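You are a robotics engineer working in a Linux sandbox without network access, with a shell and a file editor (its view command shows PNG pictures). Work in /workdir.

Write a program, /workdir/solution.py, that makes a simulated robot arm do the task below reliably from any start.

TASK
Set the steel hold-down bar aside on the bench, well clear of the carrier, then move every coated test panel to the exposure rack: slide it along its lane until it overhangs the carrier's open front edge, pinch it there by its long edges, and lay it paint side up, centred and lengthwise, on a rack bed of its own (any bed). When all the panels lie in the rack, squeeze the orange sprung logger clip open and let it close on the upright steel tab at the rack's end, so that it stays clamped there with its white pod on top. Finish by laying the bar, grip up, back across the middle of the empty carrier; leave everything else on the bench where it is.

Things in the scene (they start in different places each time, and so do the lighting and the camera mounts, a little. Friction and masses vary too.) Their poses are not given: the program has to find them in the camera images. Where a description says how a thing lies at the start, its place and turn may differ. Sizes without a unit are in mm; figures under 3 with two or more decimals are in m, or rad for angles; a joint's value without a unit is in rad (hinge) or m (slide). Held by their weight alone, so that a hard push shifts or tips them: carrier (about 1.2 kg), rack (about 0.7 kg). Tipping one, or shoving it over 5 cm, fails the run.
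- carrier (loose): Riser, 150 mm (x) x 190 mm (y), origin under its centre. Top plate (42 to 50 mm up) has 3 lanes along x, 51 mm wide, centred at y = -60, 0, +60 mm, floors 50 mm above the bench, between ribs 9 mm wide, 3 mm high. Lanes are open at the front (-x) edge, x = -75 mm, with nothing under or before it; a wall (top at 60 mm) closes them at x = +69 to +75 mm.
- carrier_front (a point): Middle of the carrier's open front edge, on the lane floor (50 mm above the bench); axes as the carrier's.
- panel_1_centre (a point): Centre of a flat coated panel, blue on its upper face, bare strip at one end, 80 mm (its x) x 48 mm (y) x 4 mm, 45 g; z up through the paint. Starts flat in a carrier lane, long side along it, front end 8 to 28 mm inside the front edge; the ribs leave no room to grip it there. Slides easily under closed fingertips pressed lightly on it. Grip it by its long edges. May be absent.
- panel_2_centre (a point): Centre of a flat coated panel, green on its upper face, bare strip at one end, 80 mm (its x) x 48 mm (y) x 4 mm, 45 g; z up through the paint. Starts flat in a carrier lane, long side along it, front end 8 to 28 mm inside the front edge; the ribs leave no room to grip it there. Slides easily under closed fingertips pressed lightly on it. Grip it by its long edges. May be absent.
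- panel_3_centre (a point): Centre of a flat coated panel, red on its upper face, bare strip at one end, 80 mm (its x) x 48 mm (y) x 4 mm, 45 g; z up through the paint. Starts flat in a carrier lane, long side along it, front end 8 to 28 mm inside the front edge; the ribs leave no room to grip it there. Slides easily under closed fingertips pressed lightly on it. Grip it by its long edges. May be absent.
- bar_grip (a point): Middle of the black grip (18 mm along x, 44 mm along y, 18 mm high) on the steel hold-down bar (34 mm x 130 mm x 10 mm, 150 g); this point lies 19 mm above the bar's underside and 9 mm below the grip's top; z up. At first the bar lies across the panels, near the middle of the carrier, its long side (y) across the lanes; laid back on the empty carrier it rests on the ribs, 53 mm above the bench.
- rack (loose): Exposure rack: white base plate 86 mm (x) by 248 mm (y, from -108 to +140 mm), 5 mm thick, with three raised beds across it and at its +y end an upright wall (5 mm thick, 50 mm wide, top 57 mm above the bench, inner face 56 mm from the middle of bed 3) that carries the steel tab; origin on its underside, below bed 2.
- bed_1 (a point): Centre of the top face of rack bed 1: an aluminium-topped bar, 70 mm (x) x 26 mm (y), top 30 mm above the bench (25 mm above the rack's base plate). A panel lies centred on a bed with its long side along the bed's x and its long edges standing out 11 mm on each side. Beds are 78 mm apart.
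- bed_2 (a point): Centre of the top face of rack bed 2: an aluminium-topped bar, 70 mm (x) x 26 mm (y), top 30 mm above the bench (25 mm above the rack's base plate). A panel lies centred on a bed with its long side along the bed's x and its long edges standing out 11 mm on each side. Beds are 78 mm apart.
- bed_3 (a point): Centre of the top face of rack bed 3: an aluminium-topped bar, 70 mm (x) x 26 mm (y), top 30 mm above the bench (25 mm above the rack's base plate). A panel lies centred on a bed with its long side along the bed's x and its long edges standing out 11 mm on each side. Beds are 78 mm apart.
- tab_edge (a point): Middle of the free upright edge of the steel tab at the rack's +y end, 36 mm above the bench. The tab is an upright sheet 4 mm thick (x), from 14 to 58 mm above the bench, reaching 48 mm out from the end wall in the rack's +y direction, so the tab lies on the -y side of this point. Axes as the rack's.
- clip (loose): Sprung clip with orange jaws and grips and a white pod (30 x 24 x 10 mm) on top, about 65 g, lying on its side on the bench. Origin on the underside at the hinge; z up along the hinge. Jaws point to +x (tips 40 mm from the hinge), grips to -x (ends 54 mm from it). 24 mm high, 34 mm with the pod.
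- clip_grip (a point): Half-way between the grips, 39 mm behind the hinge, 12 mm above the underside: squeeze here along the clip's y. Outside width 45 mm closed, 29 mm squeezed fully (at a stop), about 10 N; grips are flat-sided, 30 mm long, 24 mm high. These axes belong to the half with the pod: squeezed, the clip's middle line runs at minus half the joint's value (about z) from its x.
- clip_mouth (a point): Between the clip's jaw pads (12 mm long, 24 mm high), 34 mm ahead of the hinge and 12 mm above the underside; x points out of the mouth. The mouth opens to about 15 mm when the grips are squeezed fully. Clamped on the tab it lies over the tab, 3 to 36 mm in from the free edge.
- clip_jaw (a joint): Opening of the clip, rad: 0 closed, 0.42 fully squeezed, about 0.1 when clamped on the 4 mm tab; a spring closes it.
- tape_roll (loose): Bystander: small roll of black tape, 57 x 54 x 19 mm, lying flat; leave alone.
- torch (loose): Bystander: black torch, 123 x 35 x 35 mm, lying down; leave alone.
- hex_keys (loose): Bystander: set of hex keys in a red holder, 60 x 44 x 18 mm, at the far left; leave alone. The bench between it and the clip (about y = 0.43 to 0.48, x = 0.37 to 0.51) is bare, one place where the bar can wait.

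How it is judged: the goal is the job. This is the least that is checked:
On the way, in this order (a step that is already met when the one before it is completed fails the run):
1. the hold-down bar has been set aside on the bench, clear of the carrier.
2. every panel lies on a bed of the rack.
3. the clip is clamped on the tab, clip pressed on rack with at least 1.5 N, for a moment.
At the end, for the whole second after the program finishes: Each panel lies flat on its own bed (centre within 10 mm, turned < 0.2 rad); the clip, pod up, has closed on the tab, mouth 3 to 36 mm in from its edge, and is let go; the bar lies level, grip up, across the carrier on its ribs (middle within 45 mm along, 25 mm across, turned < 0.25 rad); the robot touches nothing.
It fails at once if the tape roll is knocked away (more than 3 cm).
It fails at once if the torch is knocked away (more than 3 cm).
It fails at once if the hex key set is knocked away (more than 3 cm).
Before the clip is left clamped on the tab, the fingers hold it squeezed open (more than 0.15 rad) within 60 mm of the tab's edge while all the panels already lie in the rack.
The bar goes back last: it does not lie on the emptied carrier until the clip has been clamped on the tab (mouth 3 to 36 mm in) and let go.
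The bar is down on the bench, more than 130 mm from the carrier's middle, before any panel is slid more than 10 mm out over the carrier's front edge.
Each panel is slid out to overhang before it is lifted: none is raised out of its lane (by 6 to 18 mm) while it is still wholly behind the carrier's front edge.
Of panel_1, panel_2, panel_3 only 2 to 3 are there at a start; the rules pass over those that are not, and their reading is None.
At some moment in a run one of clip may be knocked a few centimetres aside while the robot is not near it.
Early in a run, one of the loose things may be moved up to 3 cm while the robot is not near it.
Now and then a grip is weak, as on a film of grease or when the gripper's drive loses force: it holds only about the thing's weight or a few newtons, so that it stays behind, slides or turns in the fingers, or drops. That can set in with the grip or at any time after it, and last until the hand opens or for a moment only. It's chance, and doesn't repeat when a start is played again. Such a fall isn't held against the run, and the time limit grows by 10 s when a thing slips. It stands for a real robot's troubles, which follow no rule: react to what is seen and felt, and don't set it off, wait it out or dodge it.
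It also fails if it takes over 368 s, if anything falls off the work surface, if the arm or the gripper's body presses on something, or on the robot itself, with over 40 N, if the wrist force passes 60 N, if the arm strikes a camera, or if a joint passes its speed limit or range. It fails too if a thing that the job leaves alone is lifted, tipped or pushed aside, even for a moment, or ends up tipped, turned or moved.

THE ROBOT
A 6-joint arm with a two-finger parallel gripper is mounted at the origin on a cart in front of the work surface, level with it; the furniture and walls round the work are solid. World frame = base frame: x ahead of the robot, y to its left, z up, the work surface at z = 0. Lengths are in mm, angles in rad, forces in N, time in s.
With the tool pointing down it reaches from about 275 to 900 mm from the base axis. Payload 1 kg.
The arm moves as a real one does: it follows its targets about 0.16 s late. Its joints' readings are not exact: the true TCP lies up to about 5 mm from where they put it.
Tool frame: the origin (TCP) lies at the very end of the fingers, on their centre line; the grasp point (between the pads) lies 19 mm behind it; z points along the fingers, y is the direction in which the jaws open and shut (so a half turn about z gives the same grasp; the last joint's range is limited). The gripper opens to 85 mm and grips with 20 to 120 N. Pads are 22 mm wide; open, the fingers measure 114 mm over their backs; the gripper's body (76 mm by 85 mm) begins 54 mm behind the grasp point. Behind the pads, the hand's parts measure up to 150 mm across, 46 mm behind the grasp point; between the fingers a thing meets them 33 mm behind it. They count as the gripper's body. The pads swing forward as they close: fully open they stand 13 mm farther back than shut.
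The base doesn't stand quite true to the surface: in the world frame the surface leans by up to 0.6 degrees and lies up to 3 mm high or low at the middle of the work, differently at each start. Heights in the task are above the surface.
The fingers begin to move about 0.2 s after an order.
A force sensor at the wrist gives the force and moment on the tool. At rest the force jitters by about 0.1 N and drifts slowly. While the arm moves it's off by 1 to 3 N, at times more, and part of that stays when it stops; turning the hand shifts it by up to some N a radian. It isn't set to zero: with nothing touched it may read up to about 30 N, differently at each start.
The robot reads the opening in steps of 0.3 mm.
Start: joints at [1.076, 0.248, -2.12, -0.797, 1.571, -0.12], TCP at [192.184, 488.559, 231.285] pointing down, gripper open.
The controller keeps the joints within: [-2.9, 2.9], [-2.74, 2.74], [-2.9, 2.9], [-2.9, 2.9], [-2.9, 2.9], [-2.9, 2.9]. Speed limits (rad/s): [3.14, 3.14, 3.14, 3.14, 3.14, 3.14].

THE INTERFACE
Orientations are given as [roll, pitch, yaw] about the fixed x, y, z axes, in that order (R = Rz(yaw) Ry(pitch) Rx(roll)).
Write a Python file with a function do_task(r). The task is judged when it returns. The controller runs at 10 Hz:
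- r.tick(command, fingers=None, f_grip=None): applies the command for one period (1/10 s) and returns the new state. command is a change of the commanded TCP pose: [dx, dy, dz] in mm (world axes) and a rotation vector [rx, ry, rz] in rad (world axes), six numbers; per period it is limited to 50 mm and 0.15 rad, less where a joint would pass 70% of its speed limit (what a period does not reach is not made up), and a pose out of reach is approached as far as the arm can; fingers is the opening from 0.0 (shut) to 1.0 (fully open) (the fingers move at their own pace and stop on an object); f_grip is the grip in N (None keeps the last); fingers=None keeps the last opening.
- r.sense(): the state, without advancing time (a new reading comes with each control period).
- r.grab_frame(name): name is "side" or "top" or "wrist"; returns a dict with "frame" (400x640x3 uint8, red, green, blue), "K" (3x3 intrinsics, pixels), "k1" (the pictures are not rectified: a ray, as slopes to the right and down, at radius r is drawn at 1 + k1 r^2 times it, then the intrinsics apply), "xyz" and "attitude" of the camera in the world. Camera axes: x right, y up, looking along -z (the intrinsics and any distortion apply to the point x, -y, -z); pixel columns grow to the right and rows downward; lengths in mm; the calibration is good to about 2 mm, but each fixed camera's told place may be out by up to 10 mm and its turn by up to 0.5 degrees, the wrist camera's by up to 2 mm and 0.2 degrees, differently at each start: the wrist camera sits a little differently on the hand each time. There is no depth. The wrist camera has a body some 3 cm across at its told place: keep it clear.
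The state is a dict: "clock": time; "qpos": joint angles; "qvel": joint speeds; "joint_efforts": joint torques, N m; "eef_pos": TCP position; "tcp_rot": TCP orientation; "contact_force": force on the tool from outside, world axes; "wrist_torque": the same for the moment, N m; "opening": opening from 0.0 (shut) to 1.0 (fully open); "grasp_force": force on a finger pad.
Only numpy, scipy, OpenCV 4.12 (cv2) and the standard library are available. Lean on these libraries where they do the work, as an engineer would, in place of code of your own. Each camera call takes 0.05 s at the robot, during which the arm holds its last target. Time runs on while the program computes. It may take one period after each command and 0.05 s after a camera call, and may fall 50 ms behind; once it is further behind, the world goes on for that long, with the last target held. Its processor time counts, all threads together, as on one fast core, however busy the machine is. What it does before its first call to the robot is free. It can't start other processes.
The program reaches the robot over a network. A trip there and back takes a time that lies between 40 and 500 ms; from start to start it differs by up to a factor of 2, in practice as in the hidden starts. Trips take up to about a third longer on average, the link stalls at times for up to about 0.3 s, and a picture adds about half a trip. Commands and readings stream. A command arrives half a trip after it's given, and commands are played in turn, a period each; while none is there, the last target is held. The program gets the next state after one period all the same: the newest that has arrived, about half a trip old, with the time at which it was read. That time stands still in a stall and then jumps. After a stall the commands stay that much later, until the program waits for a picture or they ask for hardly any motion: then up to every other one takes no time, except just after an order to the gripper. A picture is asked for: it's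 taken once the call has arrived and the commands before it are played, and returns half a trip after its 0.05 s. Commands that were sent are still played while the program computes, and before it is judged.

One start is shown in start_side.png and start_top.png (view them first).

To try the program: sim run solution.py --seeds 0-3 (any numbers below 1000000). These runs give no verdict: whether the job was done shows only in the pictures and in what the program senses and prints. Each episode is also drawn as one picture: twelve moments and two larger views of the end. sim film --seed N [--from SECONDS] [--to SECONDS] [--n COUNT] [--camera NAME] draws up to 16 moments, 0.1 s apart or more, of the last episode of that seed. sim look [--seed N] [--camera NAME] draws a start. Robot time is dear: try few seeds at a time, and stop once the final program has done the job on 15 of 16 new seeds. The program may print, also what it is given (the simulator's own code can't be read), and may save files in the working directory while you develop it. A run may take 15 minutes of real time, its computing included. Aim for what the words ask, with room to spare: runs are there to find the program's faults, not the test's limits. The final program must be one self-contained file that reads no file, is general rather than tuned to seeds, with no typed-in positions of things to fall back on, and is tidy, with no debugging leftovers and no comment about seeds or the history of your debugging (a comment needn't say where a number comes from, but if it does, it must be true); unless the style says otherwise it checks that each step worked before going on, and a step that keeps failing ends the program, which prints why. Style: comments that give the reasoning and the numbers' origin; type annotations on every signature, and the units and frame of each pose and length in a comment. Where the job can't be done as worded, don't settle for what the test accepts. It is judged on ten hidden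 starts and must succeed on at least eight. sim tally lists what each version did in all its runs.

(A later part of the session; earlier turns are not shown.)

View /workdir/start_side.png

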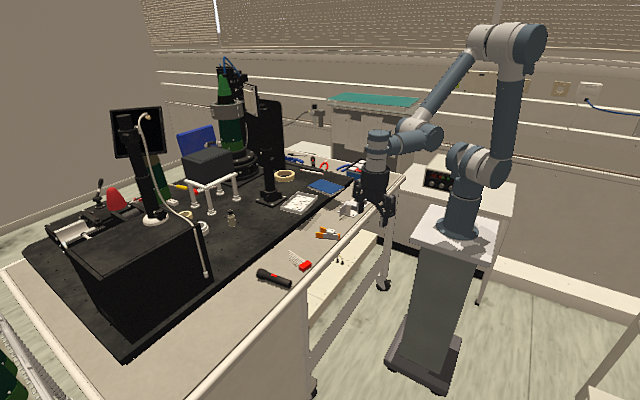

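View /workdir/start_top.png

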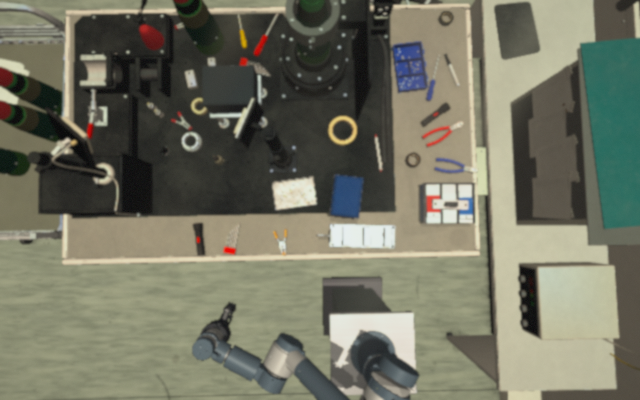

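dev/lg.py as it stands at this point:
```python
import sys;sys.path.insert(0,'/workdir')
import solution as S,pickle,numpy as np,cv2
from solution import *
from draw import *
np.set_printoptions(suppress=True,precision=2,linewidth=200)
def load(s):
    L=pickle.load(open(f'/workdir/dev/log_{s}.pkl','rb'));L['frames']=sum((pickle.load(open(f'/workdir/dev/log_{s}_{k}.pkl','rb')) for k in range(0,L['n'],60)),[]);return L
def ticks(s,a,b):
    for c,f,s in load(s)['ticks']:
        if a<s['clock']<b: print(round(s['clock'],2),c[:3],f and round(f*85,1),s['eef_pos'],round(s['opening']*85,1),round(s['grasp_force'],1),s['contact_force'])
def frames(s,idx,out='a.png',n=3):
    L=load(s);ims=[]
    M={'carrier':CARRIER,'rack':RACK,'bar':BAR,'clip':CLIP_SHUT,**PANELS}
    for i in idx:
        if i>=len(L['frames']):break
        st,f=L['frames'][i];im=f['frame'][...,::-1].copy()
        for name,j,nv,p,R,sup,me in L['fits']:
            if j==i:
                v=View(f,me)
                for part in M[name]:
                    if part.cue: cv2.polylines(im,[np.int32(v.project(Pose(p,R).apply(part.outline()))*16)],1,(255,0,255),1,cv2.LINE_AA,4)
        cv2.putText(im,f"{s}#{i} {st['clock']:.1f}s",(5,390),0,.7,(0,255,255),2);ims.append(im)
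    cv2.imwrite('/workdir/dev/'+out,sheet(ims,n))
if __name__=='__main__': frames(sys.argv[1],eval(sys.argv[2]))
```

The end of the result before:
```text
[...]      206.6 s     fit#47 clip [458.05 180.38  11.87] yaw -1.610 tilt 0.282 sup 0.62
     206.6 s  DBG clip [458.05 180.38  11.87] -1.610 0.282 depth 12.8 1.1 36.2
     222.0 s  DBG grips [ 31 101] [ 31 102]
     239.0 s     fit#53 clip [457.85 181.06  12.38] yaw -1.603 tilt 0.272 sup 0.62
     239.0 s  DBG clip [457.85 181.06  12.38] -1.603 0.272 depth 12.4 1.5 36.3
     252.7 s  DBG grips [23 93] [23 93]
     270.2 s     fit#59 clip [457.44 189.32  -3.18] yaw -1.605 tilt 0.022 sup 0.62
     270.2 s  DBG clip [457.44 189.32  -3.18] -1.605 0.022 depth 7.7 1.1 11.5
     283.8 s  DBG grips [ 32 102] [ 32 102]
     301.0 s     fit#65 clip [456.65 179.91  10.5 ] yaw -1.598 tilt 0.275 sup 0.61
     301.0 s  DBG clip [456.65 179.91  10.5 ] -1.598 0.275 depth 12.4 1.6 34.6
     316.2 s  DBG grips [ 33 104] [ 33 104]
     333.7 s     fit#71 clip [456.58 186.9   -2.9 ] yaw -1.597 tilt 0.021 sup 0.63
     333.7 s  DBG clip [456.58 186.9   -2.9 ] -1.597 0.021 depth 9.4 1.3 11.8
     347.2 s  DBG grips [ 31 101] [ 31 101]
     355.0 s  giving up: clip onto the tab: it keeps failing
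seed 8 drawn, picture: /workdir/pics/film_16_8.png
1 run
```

```bash
cd /workdir/dev; python3 -c "
from lg import *
ticks(2,168,175.5)"; python3 lg.py 8 '[32,33,34,44,47,59]'; cp a.png b.png;  python3 lg.py 5 '[7,31,32]'; cd ..; sim film --seed 2 --from 169.5 --to 176 --n 16 --camera wrist
```

View /workdir/dev/b.png

View /workdir/dev/a.png

```text
168.07 [ 0.09 -1.2   0.  ] None [452.09 300.63  25.44] 26.4 36.4 [-0.13 -1.79 -9.25]
168.18 [ 0.09 -1.2   0.  ] None [452.18 299.33  25.42] 26.4 36.4 [-0.05 -1.58 -8.93]
168.26 [ 0.09 -1.2   0.  ] None [452.27 298.4   25.43] 26.4 36.4 [-0.03 -1.71 -8.97]
168.38 [ 0.09 -1.2   0.  ] None [452.36 297.02  25.43] 26.4 36.4 [-0.01 -1.85 -9.36]
168.46 [ 0.09 -1.2   0.  ] None [452.43 296.03  25.43] 26.4 36.4 [ 0.03 -1.75 -9.15]
168.58 [ 0.03 -0.4   0.  ] None [452.53 294.55  25.43] 26.4 36.4 [-0.16 -1.96 -9.21]
168.68 [0. 0. 0.] None [452.61 293.46  25.43] 26.4 36.4 [-0.03 -1.83 -9.31]
168.78 [0. 0. 0.] None [452.73 292.23  25.44] 26.4 36.4 [-0.25 -1.84 -9.07]
168.87 [0. 0. 0.] None [452.79 291.14  25.44] 26.4 36.4 [ 0.09 -1.84 -9.28]
168.97 [0. 0. 0.] None [452.85 290.11  25.41] 26.4 36.4 [ 0.08 -1.85 -9.11]
169.04 [0. 0. 0.] None [452.88 289.8   25.42] 26.4 36.4 [-0.01 -1.83 -9.02]
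169.16 [0. 0. 0.] 26.4 [452.9  289.65  25.43] 26.4 36.4 [ 0.11 -1.8  -9.2 ]
169.28 [0. 0. 0.] 27.0 [452.89 289.62  25.43] 26.4 36.4 [ 0.03 -1.84 -9.15]
169.38 [0. 0. 0.] 27.6 [452.87 289.62  25.42] 26.4 36.4 [ 0.05 -1.83 -9.17]
169.48 [0. 0. 0.] 28.2 [452.89 289.62  25.43] 26.4 36.4 [-0.03 -1.84 -9.25]
169.57 [0. 0. 0.] 28.8 [452.88 289.6   25.42] 26.4 36.4 [ 0.08 -1.82 -9.21]
169.67 [0. 0. 0.] 29.4 [452.87 289.62  25.42] 26.4 36.4 [ 0.05 -1.82 -9.2 ]
169.78 [0. 0. 0.] 30.0 [452.88 289.61  25.42] 27.0 22.0 [ 0.05 -1.74 -9.11]
169.88 [0. 0. 0.] 30.6 [452.88 289.61  25.42] 27.6 10.8 [-0.01 -1.89 -9.23]
169.98 [0. 0. 0.] 31.2 [452.88 289.61  25.42] 28.2 8.9 [ 0.04 -1.79 -9.19]
170.07 [0. 0. 0.] 31.8 [452.88 289.61  25.43] 28.8 8.6 [ 0.02 -1.85 -9.13]
170.18 [0. 0. 0.] 32.4 [452.9  289.61  25.44] 29.4 8.0 [ 0.09 -1.87 -9.1 ]
170.28 [0. 0. 0.] 33.0 [452.89 289.61  25.43] 30.0 6.9 [ 0.05 -1.83 -9.17]
170.37 [0. 0. 0.] 33.6 [452.89 289.61  25.44] 30.6 6.2 [ 0.05 -1.89 -9.29]
170.46 [0. 0. 0.] 34.2 [452.88 289.61  25.42] 31.1 5.7 [ 0.09 -1.76 -9.16]
170.56 [0. 0. 0.] 34.8 [452.88 289.61  25.42] 31.7 5.5 [-0.04 -1.89 -9.18]
170.68 [0. 0. 0.] 35.4 [452.88 289.61  25.43] 32.3 5.4 [-0.03 -1.85 -9.21]
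170.76 [0. 0. 0.] 36.0 [452.86 289.62  25.41] 32.9 5.3 [-0.11 -1.84 -9.33]
170.88 [0. 0. 0.] 36.6 [452.89 289.61  25.43] 33.5 5.2 [-0.  -1.9 -9.3]
170.97 [0. 0. 0.] 37.2 [452.88 289.61  25.42] 34.1 5.2 [ 0.02 -1.82 -9.31]
171.07 [0. 0. 0.] 37.8 [452.88 289.61  25.42] 34.7 5.1 [ 0.   -1.94 -9.29]
171.15 [0. 0. 0.] 38.4 [452.88 289.63  25.43] 35.3 5.0 [-0.01 -1.77 -9.28]
171.28 [0. 0. 0.] 39.0 [452.89 289.61  25.43] 35.9 4.9 [-0.01 -1.85 -9.3 ]
171.38 [0. 0. 0.] 39.6 [452.88 289.62  25.43] 36.5 4.9 [ 0.11 -1.94 -9.21]
171.47 [0. 0. 0.] 40.2 [452.89 289.61  25.43] 37.1 4.8 [ 0.03 -1.9  -9.29]
171.58 [0. 0. 0.] 40.8 [452.88 289.61  25.43] 37.7 4.7 [ 0.1  -1.87 -9.23]
171.65 [0. 0. 0.] 41.4 [452.88 289.62  25.43] 38.3 4.6 [-0.02 -1.78 -9.28]
171.78 [0. 0. 0.] 42.0 [452.88 289.61  25.42] 39.2 4.6 [ 0.05 -1.85 -9.29]
171.87 [0. 0. 0.] 42.6 [452.91 289.61  25.44] 39.7 4.5 [ 0.08 -1.81 -9.35]
171.97 [0. 0. 0.] 43.2 [452.97 289.59  25.47] 40.3 4.4 [ 0.34 -1.81 -9.44]
172.07 [0. 0. 0.] 43.8 [453.02 289.59  25.5 ] 40.9 4.3 [ 0.27 -1.81 -9.31]
172.18 [0. 0. 0.] 44.4 [453.11 289.51  25.53] 41.5 4.1 [ 0.59 -2.04 -9.2 ]
172.27 [0. 0. 0.] 45.0 [453.17 289.51  25.56] 42.1 4.0 [ 0.72 -1.99 -9.31]
172.36 [0. 0. 0.] 45.6 [453.13 289.53  25.54] 42.7 3.9 [ 0.65 -1.73 -9.32]
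172.47 [0. 0. 0.] 46.2 [453.19 289.46  25.58] 43.3 3.5 [ 0.7  -2.11 -9.3 ]
172.58 [0. 0. 0.] 46.8 [453.16 289.39  25.53] 43.9 1.9 [ 0.3  -2.17 -9.27]
172.68 [0. 0. 0.] 47.0 [453.01 289.41  25.46] 44.5 0.2 [-0.1  -2.33 -8.98]
172.78 [0. 0. 0.] 51.0 [453.09 289.65  25.6 ] 45.1 0.0 [-0.03 -1.66 -8.49]
172.88 [0. 0. 0.] 55.0 [453.05 289.54  25.53] 45.7 0.0 [-0.09 -1.82 -8.77]
172.97 [0. 0. 0.] 57.0 [453.05 289.54  25.54] 46.3 0.0 [ 0.1  -1.86 -8.53]
173.08 [0. 0. 0.] None [453.08 289.58  25.58] 46.9 0.0 [-0.05 -1.76 -8.57]
173.17 [0. 0. 0.] None [453.03 289.54  25.52] 46.9 0.0 [-0.23 -1.76 -8.67]
173.28 [0. 0. 0.] None [453.06 289.54  25.54] 51.0 0.0 [-0.18 -1.85 -8.49]
173.38 [0. 0. 0.] None [453.06 289.55  25.55] 54.9 0.0 [-0.09 -1.79 -8.62]
173.48 [0. 0. 0.] None [453.04 289.56  25.54] 56.9 0.0 [-0.15 -1.75 -8.75]
173.58 [0.   0.   0.42] None [453.06 289.55  25.55] 56.9 0.0 [-0.21 -1.69 -8.75]
173.68 [-0.   -0.    0.99] None [453.06 289.55  25.55] 56.9 0.0 [-0.13 -1.79 -8.56]
173.78 [0.   0.   1.18] None [453.04 289.55  25.53] 56.9 0.0 [-0.18 -1.72 -8.67]
173.88 [0.   0.   0.99] None [453.06 289.56  25.55] 56.9 0.0 [-0.13 -1.73 -8.6 ]
173.98 [0.   0.   0.42] None [453.17 289.61  25.83] 56.9 0.0 [-0.03 -1.89 -8.77]
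174.05 [0.   0.   4.07] None [453.39 289.71  26.35] 56.9 0.0 [ 0.1  -2.06 -8.73]
174.18 [ 0.   0.  10.5] None [453.86 289.95  27.92] 56.9 0.0 [ 0.15 -1.88 -8.51]
174.25 [ 0.    0.   14.36] None [453.97 290.    28.82] 56.9 0.0 [-0.06 -1.85 -8.25]
174.37 [ 0.    0.   15.65] None [453.45 289.74  29.37] 56.9 0.0 [-0.11 -1.87 -8.26]
174.47 [ 0.    0.   14.36] None [452.86 289.44  30.7 ] 56.9 0.0 [-0.06 -1.59 -8.53]
174.55 [ 0.   0.  10.5] None [452.47 289.21  34.14] 56.9 0.0 [-0.06 -2.26 -9.01]
174.63 [0.   0.   4.07] None [452.63 289.33  41.85] 56.9 0.0 [-0.14 -1.68 -9.43]
174.78 [-0.34 -1.04  0.  ] None [453.18 289.6   62.35] 56.9 0.0 [-0.23 -1.85 -9.22]
174.88 [-0.98 -2.98 -0.  ] None [453.16 289.59  77.22] 56.9 0.0 [ 0.5  -2.29 -8.89]
174.97 [-1.55 -4.71  0.  ] None [452.47 289.27  88.95] 56.9 0.0 [ 0.61 -1.93 -8.04]
175.08 [-2.06 -6.24  0.  ] None [451.7  288.92  98.13] 56.9 0.0 [-0.22 -2.16 -7.97]
175.18 [-2.49 -7.57  0.  ] None [451.89 288.61 101.39] 56.9 0.0 [-0.49 -1.82 -8.23]
175.28 [-2.86 -8.69  0.  ] None [452.48 287.45 102.6 ] 56.9 0.0 [ 0.08 -1.88 -8.82]
175.39 [-3.17 -9.61 -0.  ] None [451.11 283.67 102.46] 56.9 0.0 [-0.19 -1.93 -8.51]
175.48 [ -3.4  -10.32   0.  ] None [448.96 278.75 101.91] 56.9 0.0 [ 0.35 -1.08 -9.05]
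picture: /workdir/pics/part_4_2.png
```

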